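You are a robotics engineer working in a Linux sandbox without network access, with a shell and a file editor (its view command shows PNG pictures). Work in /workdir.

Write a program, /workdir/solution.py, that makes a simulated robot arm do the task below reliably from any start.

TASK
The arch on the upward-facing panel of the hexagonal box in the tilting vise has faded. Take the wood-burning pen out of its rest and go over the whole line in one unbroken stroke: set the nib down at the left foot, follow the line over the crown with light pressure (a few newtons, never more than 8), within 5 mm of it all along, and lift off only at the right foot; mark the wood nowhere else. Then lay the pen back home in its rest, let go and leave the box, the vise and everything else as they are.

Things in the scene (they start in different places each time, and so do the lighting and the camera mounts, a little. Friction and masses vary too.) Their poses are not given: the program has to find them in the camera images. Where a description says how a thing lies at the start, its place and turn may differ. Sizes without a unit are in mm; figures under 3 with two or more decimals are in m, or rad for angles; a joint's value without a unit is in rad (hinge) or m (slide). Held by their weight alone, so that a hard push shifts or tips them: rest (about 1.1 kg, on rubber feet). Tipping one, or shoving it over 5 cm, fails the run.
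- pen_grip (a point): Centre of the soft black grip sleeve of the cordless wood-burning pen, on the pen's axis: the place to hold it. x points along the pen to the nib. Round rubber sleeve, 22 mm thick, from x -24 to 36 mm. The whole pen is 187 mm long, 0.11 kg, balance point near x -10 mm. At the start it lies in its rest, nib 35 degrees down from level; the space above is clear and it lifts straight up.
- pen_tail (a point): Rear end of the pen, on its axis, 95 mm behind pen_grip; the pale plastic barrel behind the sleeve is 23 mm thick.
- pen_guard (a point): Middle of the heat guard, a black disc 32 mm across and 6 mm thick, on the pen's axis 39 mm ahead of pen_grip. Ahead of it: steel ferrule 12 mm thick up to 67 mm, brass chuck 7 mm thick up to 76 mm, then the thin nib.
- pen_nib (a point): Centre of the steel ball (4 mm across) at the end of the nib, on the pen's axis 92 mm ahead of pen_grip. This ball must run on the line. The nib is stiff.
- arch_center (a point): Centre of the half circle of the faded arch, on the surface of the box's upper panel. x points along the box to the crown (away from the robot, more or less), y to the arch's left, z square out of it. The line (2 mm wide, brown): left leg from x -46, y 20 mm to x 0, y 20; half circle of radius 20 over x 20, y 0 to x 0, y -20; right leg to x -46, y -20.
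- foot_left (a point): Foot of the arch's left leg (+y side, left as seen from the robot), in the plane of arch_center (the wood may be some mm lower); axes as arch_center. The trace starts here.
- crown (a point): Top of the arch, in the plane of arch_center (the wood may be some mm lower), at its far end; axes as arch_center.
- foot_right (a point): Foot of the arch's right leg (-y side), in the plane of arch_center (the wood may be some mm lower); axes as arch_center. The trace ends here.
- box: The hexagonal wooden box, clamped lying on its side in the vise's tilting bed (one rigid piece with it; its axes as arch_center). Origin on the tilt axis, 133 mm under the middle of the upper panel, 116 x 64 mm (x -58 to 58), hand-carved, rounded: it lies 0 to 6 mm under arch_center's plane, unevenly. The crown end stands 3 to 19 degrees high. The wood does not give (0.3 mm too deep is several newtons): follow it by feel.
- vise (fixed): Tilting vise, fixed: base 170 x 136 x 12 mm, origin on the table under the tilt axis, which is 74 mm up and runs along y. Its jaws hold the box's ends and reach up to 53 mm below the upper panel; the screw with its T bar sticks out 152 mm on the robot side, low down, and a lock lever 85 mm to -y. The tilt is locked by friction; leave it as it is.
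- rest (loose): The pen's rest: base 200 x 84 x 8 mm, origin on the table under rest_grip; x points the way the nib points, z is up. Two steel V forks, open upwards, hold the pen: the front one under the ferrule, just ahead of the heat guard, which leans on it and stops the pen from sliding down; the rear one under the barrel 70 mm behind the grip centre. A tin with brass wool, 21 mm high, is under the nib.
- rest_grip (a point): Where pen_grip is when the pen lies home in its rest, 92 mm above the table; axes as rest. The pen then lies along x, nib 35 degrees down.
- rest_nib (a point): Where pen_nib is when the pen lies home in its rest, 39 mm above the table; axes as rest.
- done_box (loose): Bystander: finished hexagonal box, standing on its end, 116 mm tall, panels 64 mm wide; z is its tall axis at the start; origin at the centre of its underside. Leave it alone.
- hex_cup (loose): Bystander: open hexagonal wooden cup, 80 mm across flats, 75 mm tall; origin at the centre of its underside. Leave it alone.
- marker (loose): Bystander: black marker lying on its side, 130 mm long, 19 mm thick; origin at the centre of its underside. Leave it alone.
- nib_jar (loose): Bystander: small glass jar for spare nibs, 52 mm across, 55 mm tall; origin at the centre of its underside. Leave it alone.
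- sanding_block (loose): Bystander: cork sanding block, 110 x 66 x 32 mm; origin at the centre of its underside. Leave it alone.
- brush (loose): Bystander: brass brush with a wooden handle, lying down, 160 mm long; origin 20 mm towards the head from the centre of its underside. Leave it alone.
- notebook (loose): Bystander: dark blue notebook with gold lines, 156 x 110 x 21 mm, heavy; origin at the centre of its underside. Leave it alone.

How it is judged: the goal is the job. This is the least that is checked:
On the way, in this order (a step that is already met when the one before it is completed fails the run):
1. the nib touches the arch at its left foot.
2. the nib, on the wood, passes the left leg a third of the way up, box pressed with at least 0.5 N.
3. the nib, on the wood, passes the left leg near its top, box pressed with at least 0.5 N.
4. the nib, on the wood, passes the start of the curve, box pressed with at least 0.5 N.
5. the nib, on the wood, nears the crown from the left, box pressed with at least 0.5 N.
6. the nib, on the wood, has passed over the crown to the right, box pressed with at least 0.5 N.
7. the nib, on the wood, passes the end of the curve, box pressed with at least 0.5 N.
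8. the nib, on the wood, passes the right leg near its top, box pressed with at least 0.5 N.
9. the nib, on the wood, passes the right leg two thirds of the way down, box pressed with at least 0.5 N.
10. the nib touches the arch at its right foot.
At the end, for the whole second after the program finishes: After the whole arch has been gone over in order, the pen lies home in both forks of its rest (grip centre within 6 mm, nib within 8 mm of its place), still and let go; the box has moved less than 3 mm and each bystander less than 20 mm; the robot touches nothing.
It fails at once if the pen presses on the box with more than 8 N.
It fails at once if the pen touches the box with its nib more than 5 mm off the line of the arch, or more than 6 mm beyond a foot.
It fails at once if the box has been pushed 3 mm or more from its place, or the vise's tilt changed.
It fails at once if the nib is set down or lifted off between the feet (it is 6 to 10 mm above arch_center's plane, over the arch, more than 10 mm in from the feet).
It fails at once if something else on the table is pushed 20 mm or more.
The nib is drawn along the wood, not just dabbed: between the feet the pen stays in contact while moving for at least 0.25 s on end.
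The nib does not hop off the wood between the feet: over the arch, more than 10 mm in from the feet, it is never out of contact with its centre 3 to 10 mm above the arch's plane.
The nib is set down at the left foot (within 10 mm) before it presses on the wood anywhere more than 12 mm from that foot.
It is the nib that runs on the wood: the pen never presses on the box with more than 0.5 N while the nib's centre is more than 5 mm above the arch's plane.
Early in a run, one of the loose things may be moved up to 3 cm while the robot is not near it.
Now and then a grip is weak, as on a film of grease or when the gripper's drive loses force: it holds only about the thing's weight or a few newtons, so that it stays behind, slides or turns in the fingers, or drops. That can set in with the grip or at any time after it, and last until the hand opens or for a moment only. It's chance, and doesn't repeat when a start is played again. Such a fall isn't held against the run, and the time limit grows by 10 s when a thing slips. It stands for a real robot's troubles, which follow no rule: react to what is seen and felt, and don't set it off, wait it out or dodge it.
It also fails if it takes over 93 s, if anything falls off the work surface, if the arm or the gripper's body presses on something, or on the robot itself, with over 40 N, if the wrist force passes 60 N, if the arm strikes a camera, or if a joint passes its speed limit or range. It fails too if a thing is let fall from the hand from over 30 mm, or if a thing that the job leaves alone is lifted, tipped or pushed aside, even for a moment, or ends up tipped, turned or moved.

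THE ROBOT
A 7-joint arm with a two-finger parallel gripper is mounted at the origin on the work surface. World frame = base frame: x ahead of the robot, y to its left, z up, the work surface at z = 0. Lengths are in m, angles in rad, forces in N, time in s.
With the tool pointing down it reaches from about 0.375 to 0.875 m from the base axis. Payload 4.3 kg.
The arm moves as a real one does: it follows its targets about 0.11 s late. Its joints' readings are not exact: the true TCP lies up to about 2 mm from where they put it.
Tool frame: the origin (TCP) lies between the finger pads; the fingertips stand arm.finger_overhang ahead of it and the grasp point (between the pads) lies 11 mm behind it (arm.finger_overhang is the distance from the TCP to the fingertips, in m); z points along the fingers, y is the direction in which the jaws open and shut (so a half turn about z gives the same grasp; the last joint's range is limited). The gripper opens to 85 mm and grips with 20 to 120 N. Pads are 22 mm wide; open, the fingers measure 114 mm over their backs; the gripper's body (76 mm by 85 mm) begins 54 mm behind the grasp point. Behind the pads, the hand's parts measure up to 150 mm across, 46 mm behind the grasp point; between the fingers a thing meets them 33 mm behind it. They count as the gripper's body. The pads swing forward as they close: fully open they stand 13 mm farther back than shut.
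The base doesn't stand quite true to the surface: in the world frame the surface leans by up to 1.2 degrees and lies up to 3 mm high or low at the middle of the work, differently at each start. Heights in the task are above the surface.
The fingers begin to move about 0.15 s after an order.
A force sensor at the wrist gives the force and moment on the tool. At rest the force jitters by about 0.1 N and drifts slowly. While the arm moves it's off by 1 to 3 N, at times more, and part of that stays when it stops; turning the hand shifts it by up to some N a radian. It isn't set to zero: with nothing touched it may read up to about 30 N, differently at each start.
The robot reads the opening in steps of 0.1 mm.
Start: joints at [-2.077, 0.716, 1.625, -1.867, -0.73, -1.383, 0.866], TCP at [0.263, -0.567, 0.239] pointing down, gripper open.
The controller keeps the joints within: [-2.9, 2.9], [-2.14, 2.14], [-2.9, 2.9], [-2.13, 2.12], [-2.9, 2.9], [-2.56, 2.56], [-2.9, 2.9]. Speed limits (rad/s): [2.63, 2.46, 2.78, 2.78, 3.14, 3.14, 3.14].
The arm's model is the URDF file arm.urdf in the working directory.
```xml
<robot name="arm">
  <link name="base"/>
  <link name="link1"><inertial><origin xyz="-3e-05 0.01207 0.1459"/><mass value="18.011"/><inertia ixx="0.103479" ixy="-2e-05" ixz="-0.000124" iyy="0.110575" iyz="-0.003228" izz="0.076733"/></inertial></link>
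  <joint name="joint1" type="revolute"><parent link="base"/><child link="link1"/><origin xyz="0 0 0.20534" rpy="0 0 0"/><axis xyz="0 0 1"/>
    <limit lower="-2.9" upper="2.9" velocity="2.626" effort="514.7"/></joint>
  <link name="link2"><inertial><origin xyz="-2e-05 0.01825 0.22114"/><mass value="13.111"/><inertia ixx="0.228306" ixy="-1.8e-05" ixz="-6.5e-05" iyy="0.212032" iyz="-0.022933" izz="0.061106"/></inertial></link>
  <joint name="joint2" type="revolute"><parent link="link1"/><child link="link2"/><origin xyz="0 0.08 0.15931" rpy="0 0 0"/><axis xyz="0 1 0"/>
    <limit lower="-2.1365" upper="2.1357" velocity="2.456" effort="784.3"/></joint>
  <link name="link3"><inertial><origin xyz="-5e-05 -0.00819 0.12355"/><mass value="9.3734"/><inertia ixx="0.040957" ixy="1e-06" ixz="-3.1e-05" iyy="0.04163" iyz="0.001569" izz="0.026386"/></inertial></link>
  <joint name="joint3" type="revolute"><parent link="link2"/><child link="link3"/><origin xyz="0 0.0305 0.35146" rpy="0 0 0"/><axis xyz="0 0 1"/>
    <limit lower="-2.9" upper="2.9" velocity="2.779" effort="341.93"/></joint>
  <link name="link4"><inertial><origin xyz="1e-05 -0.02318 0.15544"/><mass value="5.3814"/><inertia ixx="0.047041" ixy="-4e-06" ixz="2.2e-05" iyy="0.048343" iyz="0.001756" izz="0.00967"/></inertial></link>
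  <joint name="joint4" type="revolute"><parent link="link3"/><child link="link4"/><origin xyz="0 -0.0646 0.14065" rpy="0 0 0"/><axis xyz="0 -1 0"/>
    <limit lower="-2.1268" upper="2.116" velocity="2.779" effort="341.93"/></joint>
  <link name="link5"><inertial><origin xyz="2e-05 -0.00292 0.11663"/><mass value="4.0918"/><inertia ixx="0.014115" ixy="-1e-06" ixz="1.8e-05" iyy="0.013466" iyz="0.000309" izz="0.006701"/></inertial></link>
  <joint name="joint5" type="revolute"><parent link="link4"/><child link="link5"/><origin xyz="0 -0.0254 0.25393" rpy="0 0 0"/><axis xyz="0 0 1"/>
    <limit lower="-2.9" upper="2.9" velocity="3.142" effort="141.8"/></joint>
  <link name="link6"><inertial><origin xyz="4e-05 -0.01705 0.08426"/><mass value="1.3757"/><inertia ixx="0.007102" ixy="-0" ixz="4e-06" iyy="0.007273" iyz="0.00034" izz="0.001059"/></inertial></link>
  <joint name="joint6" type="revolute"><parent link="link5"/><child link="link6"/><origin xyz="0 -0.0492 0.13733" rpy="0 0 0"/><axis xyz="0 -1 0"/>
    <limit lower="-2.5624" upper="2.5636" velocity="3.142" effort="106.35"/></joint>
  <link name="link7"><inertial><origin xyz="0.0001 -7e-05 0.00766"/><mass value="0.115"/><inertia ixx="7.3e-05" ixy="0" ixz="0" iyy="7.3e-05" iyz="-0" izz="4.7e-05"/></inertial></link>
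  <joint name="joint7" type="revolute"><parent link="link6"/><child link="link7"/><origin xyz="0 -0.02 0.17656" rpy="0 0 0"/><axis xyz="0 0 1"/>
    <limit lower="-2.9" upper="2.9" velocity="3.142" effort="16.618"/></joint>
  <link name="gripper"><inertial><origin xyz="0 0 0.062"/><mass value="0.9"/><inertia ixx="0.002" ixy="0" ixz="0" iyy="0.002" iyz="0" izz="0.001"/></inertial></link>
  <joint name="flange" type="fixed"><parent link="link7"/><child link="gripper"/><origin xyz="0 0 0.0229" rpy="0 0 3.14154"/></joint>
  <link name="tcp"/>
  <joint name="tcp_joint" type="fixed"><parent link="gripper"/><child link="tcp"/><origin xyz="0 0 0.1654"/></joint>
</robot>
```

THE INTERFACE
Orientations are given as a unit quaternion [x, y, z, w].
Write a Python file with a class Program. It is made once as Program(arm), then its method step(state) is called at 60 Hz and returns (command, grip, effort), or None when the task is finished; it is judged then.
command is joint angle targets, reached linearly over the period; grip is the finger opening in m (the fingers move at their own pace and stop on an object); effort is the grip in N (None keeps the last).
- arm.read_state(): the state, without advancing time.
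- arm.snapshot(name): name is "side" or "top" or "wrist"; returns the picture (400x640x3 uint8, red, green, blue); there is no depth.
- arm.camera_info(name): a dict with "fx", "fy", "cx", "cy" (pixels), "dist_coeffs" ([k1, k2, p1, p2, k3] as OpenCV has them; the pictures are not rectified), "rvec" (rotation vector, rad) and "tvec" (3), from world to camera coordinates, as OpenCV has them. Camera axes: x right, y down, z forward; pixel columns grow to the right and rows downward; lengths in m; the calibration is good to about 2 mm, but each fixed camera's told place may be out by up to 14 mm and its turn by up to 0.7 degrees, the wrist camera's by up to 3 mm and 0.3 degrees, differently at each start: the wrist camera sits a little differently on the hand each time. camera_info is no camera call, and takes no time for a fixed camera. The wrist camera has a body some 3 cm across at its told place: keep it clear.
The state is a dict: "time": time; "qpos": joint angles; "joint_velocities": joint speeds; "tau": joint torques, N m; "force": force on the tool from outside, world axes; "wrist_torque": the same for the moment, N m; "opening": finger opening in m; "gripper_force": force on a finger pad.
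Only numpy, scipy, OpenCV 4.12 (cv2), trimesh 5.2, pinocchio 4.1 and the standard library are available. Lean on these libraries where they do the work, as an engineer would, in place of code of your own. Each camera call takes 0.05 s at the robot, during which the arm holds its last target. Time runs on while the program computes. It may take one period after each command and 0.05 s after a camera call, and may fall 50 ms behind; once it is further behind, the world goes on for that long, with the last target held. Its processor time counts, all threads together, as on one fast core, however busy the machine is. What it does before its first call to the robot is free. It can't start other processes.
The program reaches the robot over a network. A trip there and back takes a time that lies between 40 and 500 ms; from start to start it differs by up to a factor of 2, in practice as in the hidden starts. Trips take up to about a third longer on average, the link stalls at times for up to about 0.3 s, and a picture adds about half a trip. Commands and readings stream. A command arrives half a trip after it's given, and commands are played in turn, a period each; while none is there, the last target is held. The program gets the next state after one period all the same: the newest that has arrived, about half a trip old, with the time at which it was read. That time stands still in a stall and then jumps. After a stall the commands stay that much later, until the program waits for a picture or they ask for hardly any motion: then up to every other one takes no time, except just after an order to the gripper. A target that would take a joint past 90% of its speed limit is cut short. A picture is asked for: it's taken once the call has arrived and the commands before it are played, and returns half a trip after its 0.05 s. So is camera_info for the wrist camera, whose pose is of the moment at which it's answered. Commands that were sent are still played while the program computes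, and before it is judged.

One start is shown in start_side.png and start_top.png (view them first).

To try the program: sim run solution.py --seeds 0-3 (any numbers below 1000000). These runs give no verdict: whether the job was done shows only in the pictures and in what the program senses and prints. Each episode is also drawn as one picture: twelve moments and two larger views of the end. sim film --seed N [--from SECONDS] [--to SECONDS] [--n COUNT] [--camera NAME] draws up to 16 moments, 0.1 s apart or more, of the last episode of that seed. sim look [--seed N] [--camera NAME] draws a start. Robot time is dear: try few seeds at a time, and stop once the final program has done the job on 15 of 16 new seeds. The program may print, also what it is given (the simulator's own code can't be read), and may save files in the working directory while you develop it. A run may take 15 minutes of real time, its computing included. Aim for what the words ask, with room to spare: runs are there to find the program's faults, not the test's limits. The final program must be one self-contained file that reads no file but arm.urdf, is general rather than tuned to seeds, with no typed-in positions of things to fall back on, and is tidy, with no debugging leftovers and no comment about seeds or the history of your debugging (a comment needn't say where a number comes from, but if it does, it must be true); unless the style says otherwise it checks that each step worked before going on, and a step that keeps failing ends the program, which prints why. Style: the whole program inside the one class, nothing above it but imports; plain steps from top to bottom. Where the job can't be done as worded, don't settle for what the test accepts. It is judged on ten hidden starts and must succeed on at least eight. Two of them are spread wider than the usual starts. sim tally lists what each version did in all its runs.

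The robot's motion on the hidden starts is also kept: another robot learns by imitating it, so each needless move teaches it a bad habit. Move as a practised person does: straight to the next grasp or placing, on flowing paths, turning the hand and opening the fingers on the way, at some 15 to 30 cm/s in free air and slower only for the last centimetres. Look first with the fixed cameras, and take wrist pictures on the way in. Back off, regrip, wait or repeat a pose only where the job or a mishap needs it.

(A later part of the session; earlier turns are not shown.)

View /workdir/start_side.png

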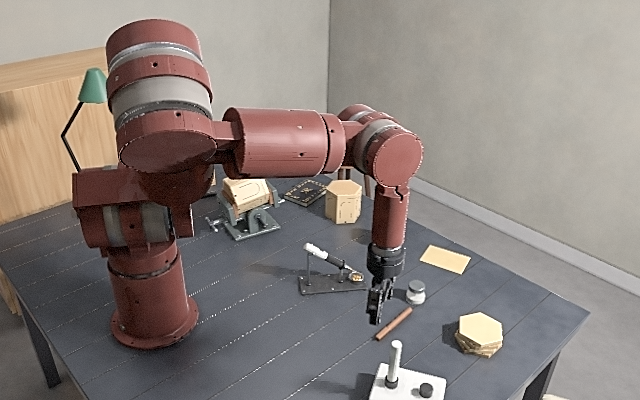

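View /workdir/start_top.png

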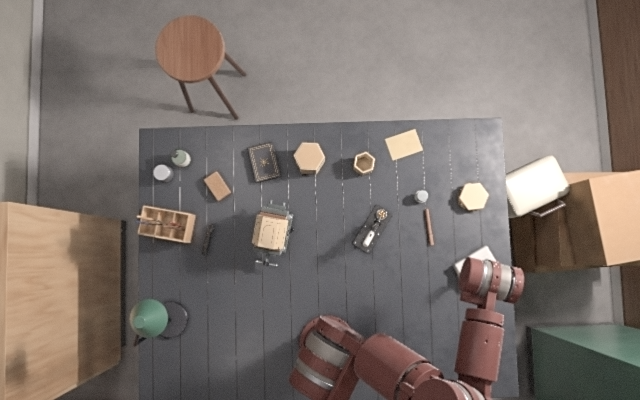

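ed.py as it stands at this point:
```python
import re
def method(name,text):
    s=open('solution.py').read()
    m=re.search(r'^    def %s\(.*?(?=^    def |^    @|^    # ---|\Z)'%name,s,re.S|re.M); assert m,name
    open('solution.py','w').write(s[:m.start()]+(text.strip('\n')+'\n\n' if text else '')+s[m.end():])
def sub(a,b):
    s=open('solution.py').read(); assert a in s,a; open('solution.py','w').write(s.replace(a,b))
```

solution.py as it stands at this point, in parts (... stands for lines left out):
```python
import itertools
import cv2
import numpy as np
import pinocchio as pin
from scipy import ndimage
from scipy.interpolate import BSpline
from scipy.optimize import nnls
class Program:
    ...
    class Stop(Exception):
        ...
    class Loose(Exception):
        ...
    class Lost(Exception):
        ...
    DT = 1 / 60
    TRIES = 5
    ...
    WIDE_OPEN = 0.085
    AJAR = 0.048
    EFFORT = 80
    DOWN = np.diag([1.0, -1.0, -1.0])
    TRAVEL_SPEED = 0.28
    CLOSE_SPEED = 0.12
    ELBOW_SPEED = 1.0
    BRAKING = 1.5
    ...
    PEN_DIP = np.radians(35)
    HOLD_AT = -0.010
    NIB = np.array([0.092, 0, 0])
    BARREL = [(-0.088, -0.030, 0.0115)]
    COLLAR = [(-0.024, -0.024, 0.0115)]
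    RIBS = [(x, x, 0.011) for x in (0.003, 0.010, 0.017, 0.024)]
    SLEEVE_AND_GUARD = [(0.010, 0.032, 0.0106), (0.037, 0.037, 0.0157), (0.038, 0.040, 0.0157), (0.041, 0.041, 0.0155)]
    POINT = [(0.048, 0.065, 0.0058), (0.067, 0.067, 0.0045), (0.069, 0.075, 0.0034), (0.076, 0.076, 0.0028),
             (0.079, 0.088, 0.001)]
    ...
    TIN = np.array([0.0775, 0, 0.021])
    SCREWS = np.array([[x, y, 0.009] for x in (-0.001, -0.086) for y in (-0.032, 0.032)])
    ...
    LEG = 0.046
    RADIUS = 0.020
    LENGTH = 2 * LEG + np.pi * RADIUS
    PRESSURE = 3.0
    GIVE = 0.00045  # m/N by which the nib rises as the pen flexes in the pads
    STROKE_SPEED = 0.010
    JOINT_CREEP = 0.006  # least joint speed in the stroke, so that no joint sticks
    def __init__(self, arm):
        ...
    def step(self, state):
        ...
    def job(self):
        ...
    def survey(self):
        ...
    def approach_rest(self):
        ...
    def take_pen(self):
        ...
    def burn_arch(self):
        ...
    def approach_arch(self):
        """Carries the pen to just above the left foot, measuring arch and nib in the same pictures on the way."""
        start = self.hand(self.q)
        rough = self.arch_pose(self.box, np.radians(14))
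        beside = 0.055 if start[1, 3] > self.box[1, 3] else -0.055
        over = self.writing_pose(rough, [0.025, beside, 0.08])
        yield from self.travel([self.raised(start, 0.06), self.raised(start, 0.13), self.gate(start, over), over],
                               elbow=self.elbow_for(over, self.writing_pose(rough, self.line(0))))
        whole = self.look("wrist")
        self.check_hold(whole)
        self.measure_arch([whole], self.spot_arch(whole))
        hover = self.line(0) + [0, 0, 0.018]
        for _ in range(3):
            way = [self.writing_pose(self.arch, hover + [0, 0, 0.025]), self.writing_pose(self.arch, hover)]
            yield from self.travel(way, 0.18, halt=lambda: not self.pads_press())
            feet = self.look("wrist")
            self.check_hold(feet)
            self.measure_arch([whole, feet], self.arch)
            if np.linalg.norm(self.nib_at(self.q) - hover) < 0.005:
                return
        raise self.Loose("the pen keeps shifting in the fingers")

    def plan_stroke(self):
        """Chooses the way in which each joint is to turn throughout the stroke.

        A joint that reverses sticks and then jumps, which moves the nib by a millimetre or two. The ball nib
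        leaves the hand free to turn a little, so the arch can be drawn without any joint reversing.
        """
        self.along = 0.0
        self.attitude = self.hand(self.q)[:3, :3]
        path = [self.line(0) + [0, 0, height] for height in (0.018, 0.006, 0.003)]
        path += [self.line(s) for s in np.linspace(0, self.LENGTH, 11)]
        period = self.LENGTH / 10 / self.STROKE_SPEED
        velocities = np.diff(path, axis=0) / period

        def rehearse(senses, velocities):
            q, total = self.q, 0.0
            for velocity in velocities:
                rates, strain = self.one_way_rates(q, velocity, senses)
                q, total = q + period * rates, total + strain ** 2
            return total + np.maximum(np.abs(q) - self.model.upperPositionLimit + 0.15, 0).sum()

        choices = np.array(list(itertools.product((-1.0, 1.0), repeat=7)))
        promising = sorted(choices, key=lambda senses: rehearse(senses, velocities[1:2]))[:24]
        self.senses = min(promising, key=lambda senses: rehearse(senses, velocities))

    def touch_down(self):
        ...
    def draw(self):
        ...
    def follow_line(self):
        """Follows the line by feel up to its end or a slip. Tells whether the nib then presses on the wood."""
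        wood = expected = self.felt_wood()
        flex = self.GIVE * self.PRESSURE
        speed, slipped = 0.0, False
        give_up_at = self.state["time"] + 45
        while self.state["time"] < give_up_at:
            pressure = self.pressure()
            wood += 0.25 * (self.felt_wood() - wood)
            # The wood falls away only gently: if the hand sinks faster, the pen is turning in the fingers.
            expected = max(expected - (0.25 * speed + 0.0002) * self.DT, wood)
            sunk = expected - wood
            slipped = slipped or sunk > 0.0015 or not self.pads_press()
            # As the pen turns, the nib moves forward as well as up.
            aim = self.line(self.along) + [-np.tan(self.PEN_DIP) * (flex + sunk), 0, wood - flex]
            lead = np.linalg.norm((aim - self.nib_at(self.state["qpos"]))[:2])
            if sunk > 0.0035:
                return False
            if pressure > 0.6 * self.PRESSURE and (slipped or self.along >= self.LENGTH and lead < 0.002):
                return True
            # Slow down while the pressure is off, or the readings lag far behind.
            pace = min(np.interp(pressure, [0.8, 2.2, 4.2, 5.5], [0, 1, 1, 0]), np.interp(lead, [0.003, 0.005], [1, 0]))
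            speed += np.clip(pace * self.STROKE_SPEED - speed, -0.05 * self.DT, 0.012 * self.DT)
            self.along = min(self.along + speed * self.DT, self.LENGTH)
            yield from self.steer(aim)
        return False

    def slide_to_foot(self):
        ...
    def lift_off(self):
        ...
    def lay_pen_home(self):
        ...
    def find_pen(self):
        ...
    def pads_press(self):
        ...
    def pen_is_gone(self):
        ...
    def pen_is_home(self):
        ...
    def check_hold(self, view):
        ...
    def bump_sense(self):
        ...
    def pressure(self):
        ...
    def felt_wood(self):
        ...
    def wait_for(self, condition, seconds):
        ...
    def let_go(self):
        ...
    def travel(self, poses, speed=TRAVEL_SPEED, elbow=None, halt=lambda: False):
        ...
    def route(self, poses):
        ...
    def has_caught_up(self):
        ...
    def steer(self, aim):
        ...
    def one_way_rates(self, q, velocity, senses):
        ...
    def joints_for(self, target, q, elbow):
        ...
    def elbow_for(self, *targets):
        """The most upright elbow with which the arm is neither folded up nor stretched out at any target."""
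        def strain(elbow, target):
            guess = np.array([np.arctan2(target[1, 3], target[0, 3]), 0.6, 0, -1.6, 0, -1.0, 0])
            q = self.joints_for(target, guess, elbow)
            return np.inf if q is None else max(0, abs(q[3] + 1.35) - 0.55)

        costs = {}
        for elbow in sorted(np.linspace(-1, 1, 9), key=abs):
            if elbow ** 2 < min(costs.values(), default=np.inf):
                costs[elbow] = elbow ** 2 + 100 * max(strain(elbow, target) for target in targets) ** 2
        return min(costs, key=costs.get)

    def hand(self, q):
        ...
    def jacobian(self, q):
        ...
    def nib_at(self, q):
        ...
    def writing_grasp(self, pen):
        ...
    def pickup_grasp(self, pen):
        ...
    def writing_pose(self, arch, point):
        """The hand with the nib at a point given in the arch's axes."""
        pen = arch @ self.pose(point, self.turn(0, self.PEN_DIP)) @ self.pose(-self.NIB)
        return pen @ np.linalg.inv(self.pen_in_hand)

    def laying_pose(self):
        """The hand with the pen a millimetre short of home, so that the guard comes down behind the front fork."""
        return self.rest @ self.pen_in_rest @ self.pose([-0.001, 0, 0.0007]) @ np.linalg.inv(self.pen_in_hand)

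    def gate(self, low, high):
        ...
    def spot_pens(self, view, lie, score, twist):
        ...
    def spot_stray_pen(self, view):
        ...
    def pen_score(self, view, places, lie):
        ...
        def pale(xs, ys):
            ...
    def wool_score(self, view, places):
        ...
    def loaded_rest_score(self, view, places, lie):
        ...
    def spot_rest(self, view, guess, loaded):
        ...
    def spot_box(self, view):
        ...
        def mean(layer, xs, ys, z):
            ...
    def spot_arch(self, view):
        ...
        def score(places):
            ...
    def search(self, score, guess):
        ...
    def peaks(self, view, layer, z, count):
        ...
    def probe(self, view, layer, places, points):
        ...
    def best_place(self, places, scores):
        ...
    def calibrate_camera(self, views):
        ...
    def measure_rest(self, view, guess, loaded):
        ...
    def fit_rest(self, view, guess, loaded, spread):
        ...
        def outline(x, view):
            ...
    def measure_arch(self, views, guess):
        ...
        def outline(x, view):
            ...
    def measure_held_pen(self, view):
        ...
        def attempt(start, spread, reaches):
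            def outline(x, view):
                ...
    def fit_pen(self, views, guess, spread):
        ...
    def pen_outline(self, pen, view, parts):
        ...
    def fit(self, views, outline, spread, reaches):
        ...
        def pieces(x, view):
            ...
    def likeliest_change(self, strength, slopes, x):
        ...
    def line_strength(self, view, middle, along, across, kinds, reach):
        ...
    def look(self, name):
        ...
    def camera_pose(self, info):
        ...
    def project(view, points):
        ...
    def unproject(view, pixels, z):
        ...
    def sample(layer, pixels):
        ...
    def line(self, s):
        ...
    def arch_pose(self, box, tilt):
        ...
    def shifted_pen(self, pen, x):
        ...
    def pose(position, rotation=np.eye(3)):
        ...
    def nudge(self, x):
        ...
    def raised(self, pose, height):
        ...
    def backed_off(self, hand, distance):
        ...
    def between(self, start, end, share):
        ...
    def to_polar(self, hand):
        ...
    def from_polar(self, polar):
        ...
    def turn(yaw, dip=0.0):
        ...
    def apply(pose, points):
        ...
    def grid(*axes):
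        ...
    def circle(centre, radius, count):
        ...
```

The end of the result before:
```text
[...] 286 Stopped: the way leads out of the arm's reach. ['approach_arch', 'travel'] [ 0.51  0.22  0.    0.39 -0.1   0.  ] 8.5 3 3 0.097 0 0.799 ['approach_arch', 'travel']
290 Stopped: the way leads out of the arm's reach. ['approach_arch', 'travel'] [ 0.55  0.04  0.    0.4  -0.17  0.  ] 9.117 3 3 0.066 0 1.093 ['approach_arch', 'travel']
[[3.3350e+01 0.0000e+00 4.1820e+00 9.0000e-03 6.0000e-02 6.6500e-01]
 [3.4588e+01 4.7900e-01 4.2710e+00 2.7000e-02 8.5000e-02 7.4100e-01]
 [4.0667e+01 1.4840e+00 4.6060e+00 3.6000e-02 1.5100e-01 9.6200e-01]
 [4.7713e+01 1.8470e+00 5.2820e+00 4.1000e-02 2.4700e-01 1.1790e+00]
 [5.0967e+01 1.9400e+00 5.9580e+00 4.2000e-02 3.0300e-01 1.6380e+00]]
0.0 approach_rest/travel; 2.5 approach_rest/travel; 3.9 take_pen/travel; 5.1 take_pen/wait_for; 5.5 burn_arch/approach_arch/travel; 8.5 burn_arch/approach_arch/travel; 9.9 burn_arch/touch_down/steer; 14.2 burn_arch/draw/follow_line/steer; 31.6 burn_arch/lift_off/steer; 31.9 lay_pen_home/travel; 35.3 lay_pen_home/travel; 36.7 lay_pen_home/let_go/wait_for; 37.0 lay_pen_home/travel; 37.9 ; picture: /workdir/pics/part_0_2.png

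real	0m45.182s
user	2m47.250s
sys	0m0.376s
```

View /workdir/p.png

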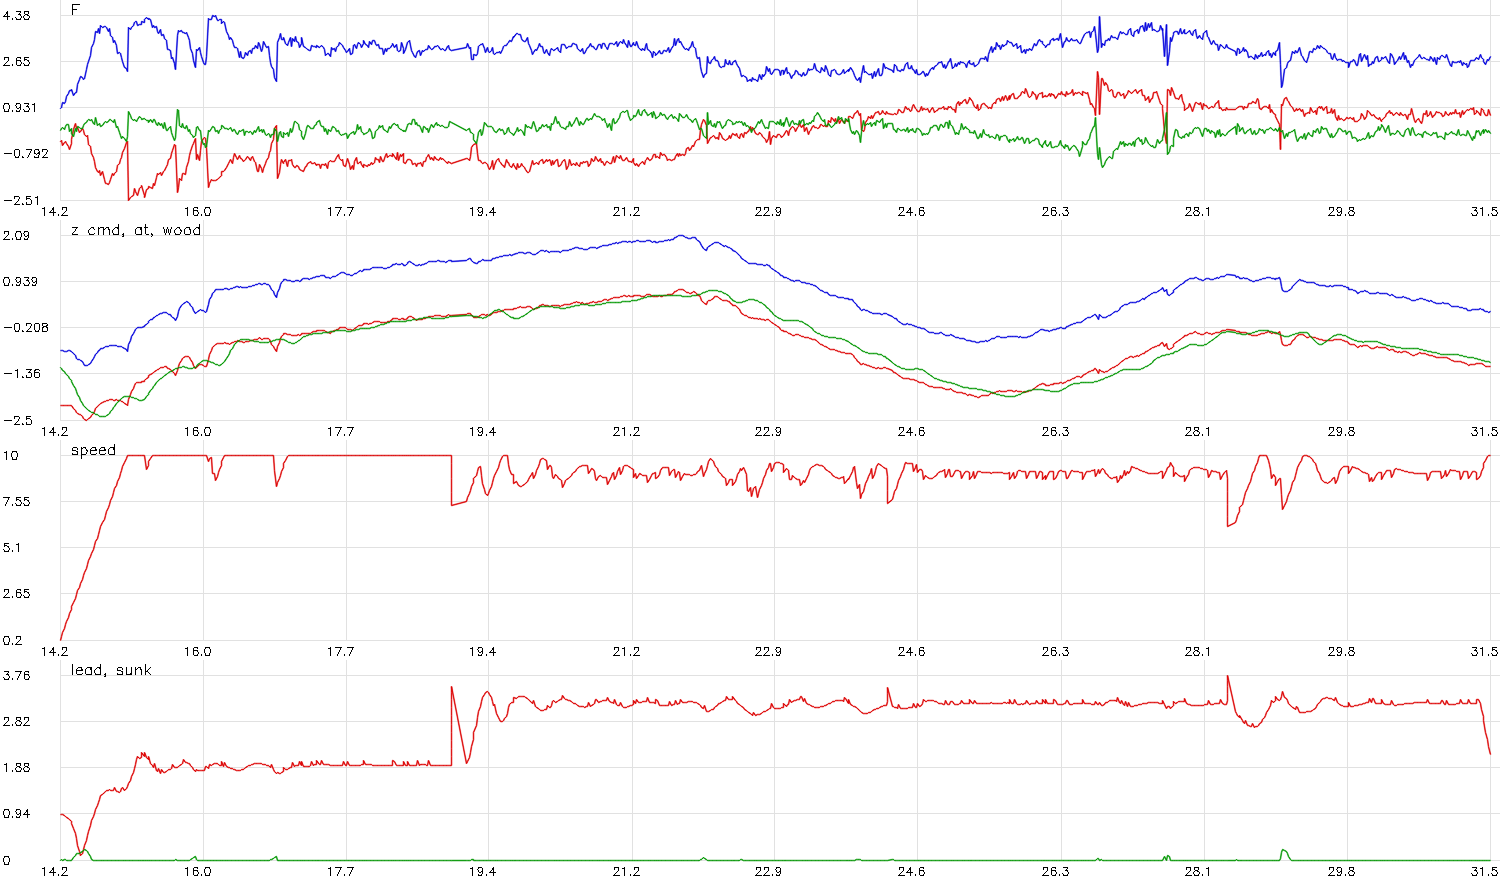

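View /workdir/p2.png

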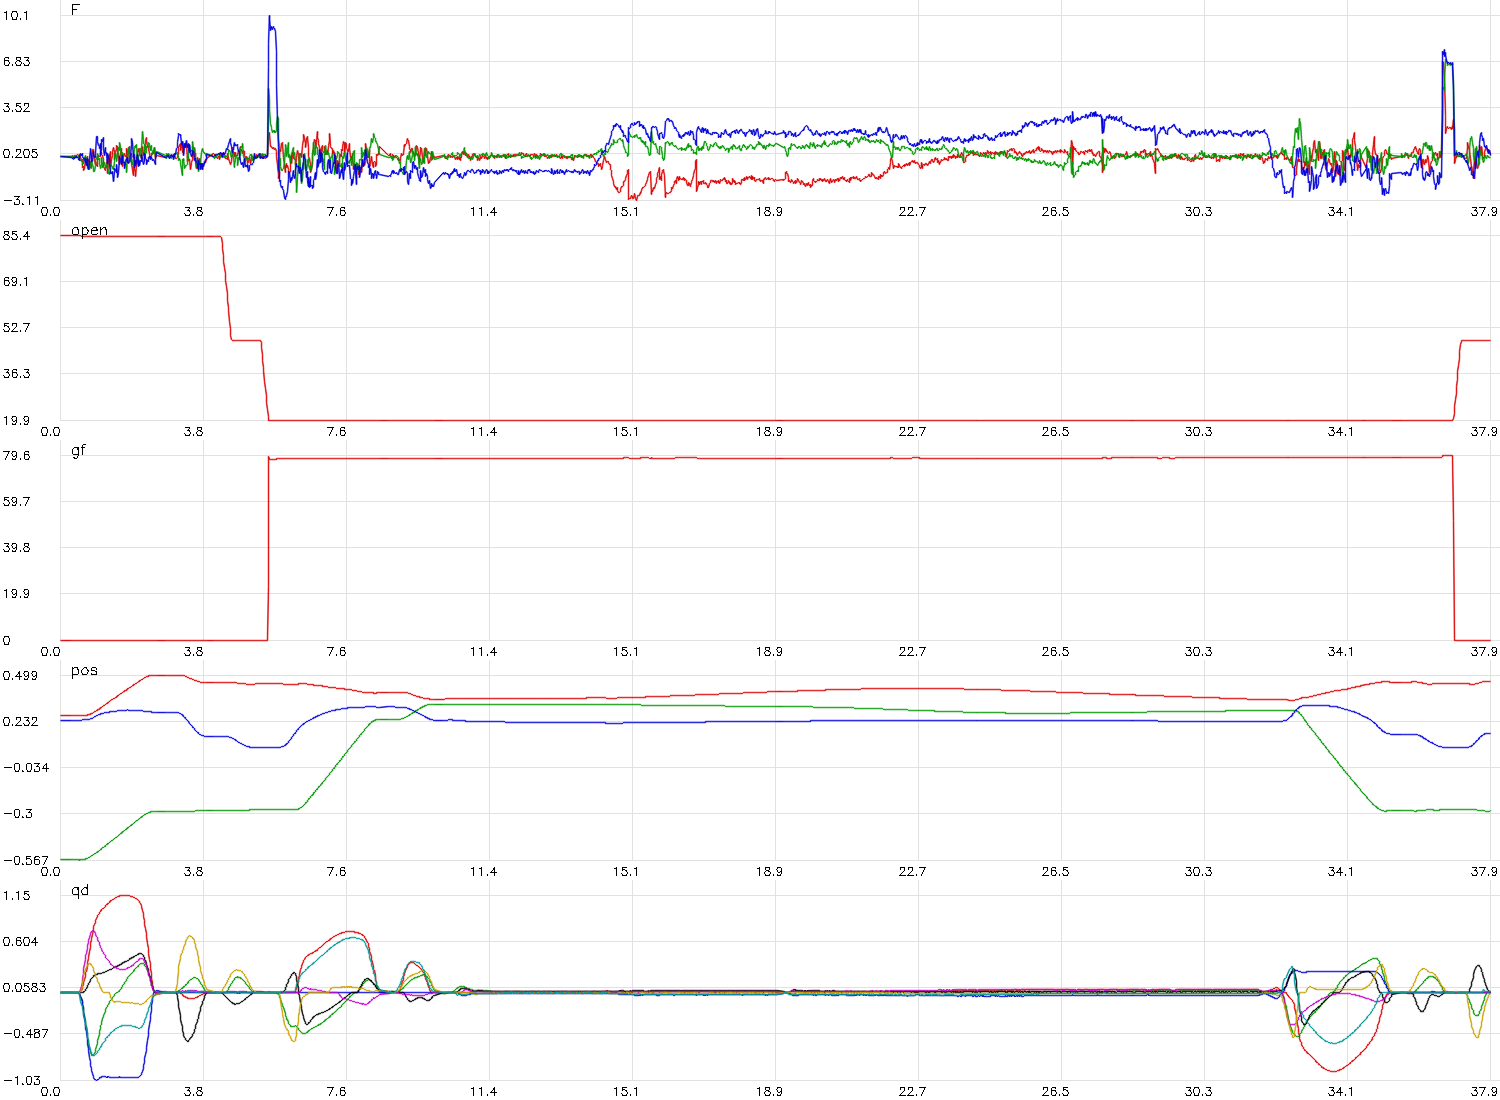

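```bash
cd /workdir; python - <<'E'
from ed import *
sub('''        beside = 0.055 if start[1, 3] > self.box[1, 3] else -0.055
        over = self.writing_pose(rough, [0.025, beside, 0.08])
''','''        self.choose_heading(rough)
        beside = 0.06 if start[1, 3] > self.box[1, 3] else -0.06
        over = self.writing_pose(rough, self.turn(self.heading) @ [0.038, beside, 0.08] - [0.013, 0, 0])
''')
sub('''        hover = self.line(0)''','''        self.choose_heading(self.arch)
        hover = self.line(0)''')
sub("self.pose(point, self.turn(0, self.PEN_DIP))","self.pose(point, self.turn(self.heading, self.PEN_DIP))")
sub('''    def plan_stroke(self):''','''    def choose_heading(self, arch):
        """Points the pen along the box, or turned aside as far as needed to keep the wrist away from the base."""
        side = 1 if np.cross(arch[:3, 3], arch[:3, 0])[2] > -0.05 else -1
        for angle in np.radians(np.arange(0, 76, 5)):
            self.heading = np.copysign(angle, self.heading or side)
            wrist = self.backed_off(self.writing_pose(arch, self.line(0)), 0.365)
            if np.linalg.norm(wrist[:2, 3]) > 0.37:
                break

    def plan_stroke(self):''')
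sub('''        side = 1 if np.cross(arch[:3, 3], arch[:3, 0])[2] > -0.05 else -1
''','''        side = 1 if np.cross(self.box[:3, 3], self.box[:3, 0])[2] > 0 else -1
''')
sub("np.copysign(angle, self.heading or side)","side * angle")
sub('''            aim = self.line(self.along) + [-np.tan(self.PEN_DIP) * (flex + sunk), 0, wood - flex]
''','''            back = np.tan(self.PEN_DIP) * (flex + sunk)
            aim = self.line(self.along) + self.turn(self.heading) @ [-back, 0, wood - flex]
''')
sub("np.linspace(-1, 1, 9)","np.linspace(-1.25, 1, 10)")
sub("self.pose([-0.001, 0, 0.0007])","self.pose([-0.002, 0, 0.0013])"); sub("the pen a millimetre short of home","the pen just short of home")
E
export OMP_NUM_THREADS=1 OPENBLAS_NUM_THREADS=1; python mock.py
```

View /workdir/pics/part_0_2.png

```text
12 Stopped: the way leads out of the arm's reach. ['approach_arch', 'travel'] [ 0.46  0.35  0.    0.42 -0.17  0.  ] 10.833 3 3 0.098 0 0.706 ['approach_rest', 'travel']
22 Stopped: the way leads out of the arm's reach. ['approach_arch', 'travel'] [ 0.5  -0.2   0.    0.39  0.16  0.  ] 8.083 3 3 0.077 0 1.156 ['approach_arch', 'travel']
25 Stopped: the way leads out of the arm's reach. ['approach_arch', 'travel'] [ 0.44 -0.35  0.    0.43 -0.04  0.  ] 7.367 3 3 0.095 0 1.0 ['approach_arch', 'travel']
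26 Stopped: the way leads out of the arm's reach. ['approach_arch', 'travel'] [ 0.53 -0.18  0.    0.38  0.2   0.  ] 9.383 3 3 0.085 0 1.04 ['approach_arch', 'travel']
27 Done: the arch is traced and the pen is home. ['travel', 'wait_for'] [ 0.66  0.23  0.    0.36 -0.16  0.  ] 48.517 0.989 4.761 0.043 0.384 1.112 ['follow_line', 'steer']
39 Stopped: the way leads out of the arm's reach. ['approach_arch', 'travel'] [ 0.56  0.24  0.    0.41 -0.14  0.  ] 9.35 3 3 0.091 0 0.777 ['approach_arch', 'travel']
66 Stopped: the way leads out of the arm's reach. ['approach_arch', 'travel'] [0.53 0.28 0.   0.39 0.01 0.  ] 9.733 3 3 0.073 0 0.745 ['approach_arch', 'travel']
74 Stopped: the way leads out of the arm's reach. ['approach_arch', 'travel'] [0.55 0.04 0.   0.36 0.22 0.  ] 9.9 3 3 0.071 0 0.968 ['approach_arch', 'travel']
80 Stopped: the way leads out of the arm's reach. ['approach_arch', 'travel'] [ 0.6  -0.34  0.    0.37  0.12  0.  ] 9.25 3 3 0.079 0 1.066 ['approach_arch', 'travel']
88 Stopped: the way leads out of the arm's reach. ['approach_arch', 'travel'] [ 0.58 -0.26  0.    0.42 -0.08  0.  ] 7.333 3 3 0.057 0 1.104 ['approach_arch', 'travel']
90 Done: the arch is traced and the pen is home. ['travel', 'wait_for'] [ 0.5   0.15  0.    0.54 -0.01  0.  ] 44.017 1.072 4.714 0.009 0.256 0.856 ['approach_arch', 'travel']
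95 Stopped: the way leads out of the arm's reach. ['approach_arch', 'travel'] [ 0.55  0.33  0.    0.44 -0.03  0.  ] 10.367 3 3 0.104 0 0.711 ['approach_arch', 'travel']
98 Stopped: the way leads out of the arm's reach. ['approach_arch', 'travel'] [ 0.66  0.28  0.    0.38 -0.1   0.  ] 10.817 3 3 0.093 0 0.668 ['approach_arch', 'travel']
106 Stopped: the way leads out of the arm's reach. ['approach_arch', 'travel'] [ 0.67 -0.32  0.    0.4   0.02  0.  ] 9.783 3 3 0.051 0 1.072 ['approach_arch', 'travel']
113 Stopped: the way leads out of the arm's reach. ['approach_arch', 'travel'] [ 0.41 -0.24  0.    0.41  0.13  0.  ] 7.95 3 3 0.088 0 1.18 ['approach_arch', 'travel']
136 Stopped: the way leads out of the arm's reach. ['approach_arch', 'travel'] [ 0.43 -0.3   0.    0.4  -0.04  0.  ] 7.117 3 3 0.099 0 1.278 ['approach_arch', 'travel']
141 Stopped: the way leads out of the arm's reach. ['approach_arch', 'travel'] [ 0.6   0.39  0.    0.36 -0.17  0.  ] 10.7 3 3 0.089 0 0.695 ['approach_arch', 'travel']
145 Stopped: the way leads out of the arm's reach. ['approach_arch', 'travel'] [ 0.47  0.32  0.    0.46 -0.    0.  ] 10.283 3 3 0.091 0 0.71 ['approach_rest', 'travel']
152 Stopped: the way leads out of the arm's reach. ['approach_arch', 'travel'] [ 0.45 -0.16  0.    0.38  0.08  0.  ] 7.117 3 3 0.092 0 1.158 ['approach_arch', 'travel']
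170 Done: the arch is traced and the pen is home. ['travel', 'wait_for'] [ 0.44  0.37  0.    0.37 -0.26  0.  ] 49.7 1.513 4.457 0.041 0.348 1.038 ['follow_line', 'steer']
178 Stopped: the way leads out of the arm's reach. ['approach_arch', 'travel'] [ 0.61 -0.32  0.    0.36  0.23  0.  ] 8.367 3 3 0.088 0 1.034 ['approach_arch', 'travel']
182 Stopped: the way leads out of the arm's reach. ['approach_arch', 'travel'] [ 0.58  0.37  0.    0.39 -0.12  0.  ] 10.933 3 3 0.076 0 0.755 ['approach_arch', 'travel']
186 Stopped: the way leads out of the arm's reach. ['approach_arch', 'travel'] [0.57 0.36 0.   0.45 0.06 0.  ] 10.417 3 3 0.062 0 0.721 ['approach_arch', 'travel']
191 Stopped: the way leads out of the arm's reach. ['approach_arch', 'travel'] [ 0.67  0.24  0.    0.39 -0.02  0.  ] 9.6 3 3 0.084 0 0.73 ['approach_arch', 'travel']
194 Stopped: the way leads out of the arm's reach. ['approach_arch', 'travel'] [0.64 0.29 0.   0.45 0.04 0.  ] 10.317 3 3 0.055 0 0.844 ['approach_arch', 'travel']
200 Stopped: the way leads out of the arm's reach. ['approach_arch', 'travel'] [ 0.58  0.14  0.    0.37 -0.18  0.  ] 9.117 3 3 0.088 0 0.819 ['approach_arch', 'travel']
211 Stopped: the way leads out of the arm's reach. ['approach_arch', 'travel'] [ 0.52 -0.07  0.    0.43  0.15  0.  ] 10.517 3 3 0.075 0 1.184 ['travel', 'wait_for']
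229 Stopped: the way leads out of the arm's reach. ['approach_arch', 'travel'] [ 0.65  0.33  0.    0.36 -0.09  0.  ] 10.417 3 3 0.124 0 0.755 ['approach_arch', 'travel']
233 Stopped: the way leads out of the arm's reach. ['approach_arch', 'travel'] [ 0.43  0.19  0.    0.36 -0.04  0.  ] 9.25 3 3 0.08 0 0.789 ['approach_arch', 'travel']
245 Done: the arch is traced and the pen is home. ['travel', 'wait_for'] [ 0.51 -0.    0.    0.4  -0.22  0.  ] 45.733 1.598 4.635 0.049 0.379 1.758 ['follow_line', 'steer']
250 Stopped: the way leads out of the arm's reach. ['approach_arch', 'travel'] [ 0.45  0.13  0.    0.39 -0.14  0.  ] 9.85 3 3 0.068 0 0.837 ['approach_arch', 'travel']
262 Done: the arch is traced and the pen is home. ['travel', 'wait_for'] [0.63 0.09 0.   0.66 0.26 0.  ] 38.217 1.84 4.3 0.017 0.09 1.004 ['approach_arch', 'travel']
263 Stopped: the way leads out of the arm's reach. ['approach_arch', 'travel'] [ 0.49 -0.26  0.    0.39  0.11  0.  ] 7.683 3 3 0.081 0 1.119 ['approach_arch', 'travel']
277 Stopped: the way leads out of the arm's reach. ['approach_arch', 'travel'] [ 0.56  0.07  0.    0.41 -0.19  0.  ] 8.933 3 3 0.099 0 0.869 ['approach_arch', 'travel']
279 Stopped: the way leads out of the arm's reach. ['approach_arch', 'travel'] [ 0.4   0.28  0.    0.39 -0.18  0.  ] 10.783 3 3 0.085 0 0.733 ['approach_rest', 'travel']
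281 Stopped: the way leads out of the arm's reach. ['approach_arch', 'travel'] [0.52 0.32 0.   0.44 0.03 0.  ] 10.183 3 3 0.077 0 0.712 ['approach_arch', 'travel']
286 Stopped: the way leads out of the arm's reach. ['approach_arch', 'travel'] [ 0.51  0.22  0.    0.39 -0.1   0.  ] 9.067 3 3 0.088 0 0.799 ['approach_arch', 'travel']
299 Stopped: the way leads out of the arm's reach. ['approach_arch', 'travel'] [ 0.6  -0.07  0.    0.37  0.2   0.  ] 8.483 3 3 0.074 0 1.07 ['approach_arch', 'travel']
[[3.3350e+01 0.0000e+00 4.2050e+00 9.0000e-03 6.0000e-02 6.6500e-01]
 [3.4663e+01 4.4500e-01 4.2720e+00 2.6000e-02 8.6000e-02 7.4100e-01]
 [4.0883e+01 1.5100e+00 4.6130e+00 3.6000e-02 1.5300e-01 9.6600e-01]
 [4.8563e+01 1.8400e+00 5.2830e+00 4.5000e-02 2.7300e-01 1.2760e+00]
 [5.1983e+01 1.9420e+00 5.9190e+00 4.9000e-02 3.8400e-01 2.1470e+00]]
```

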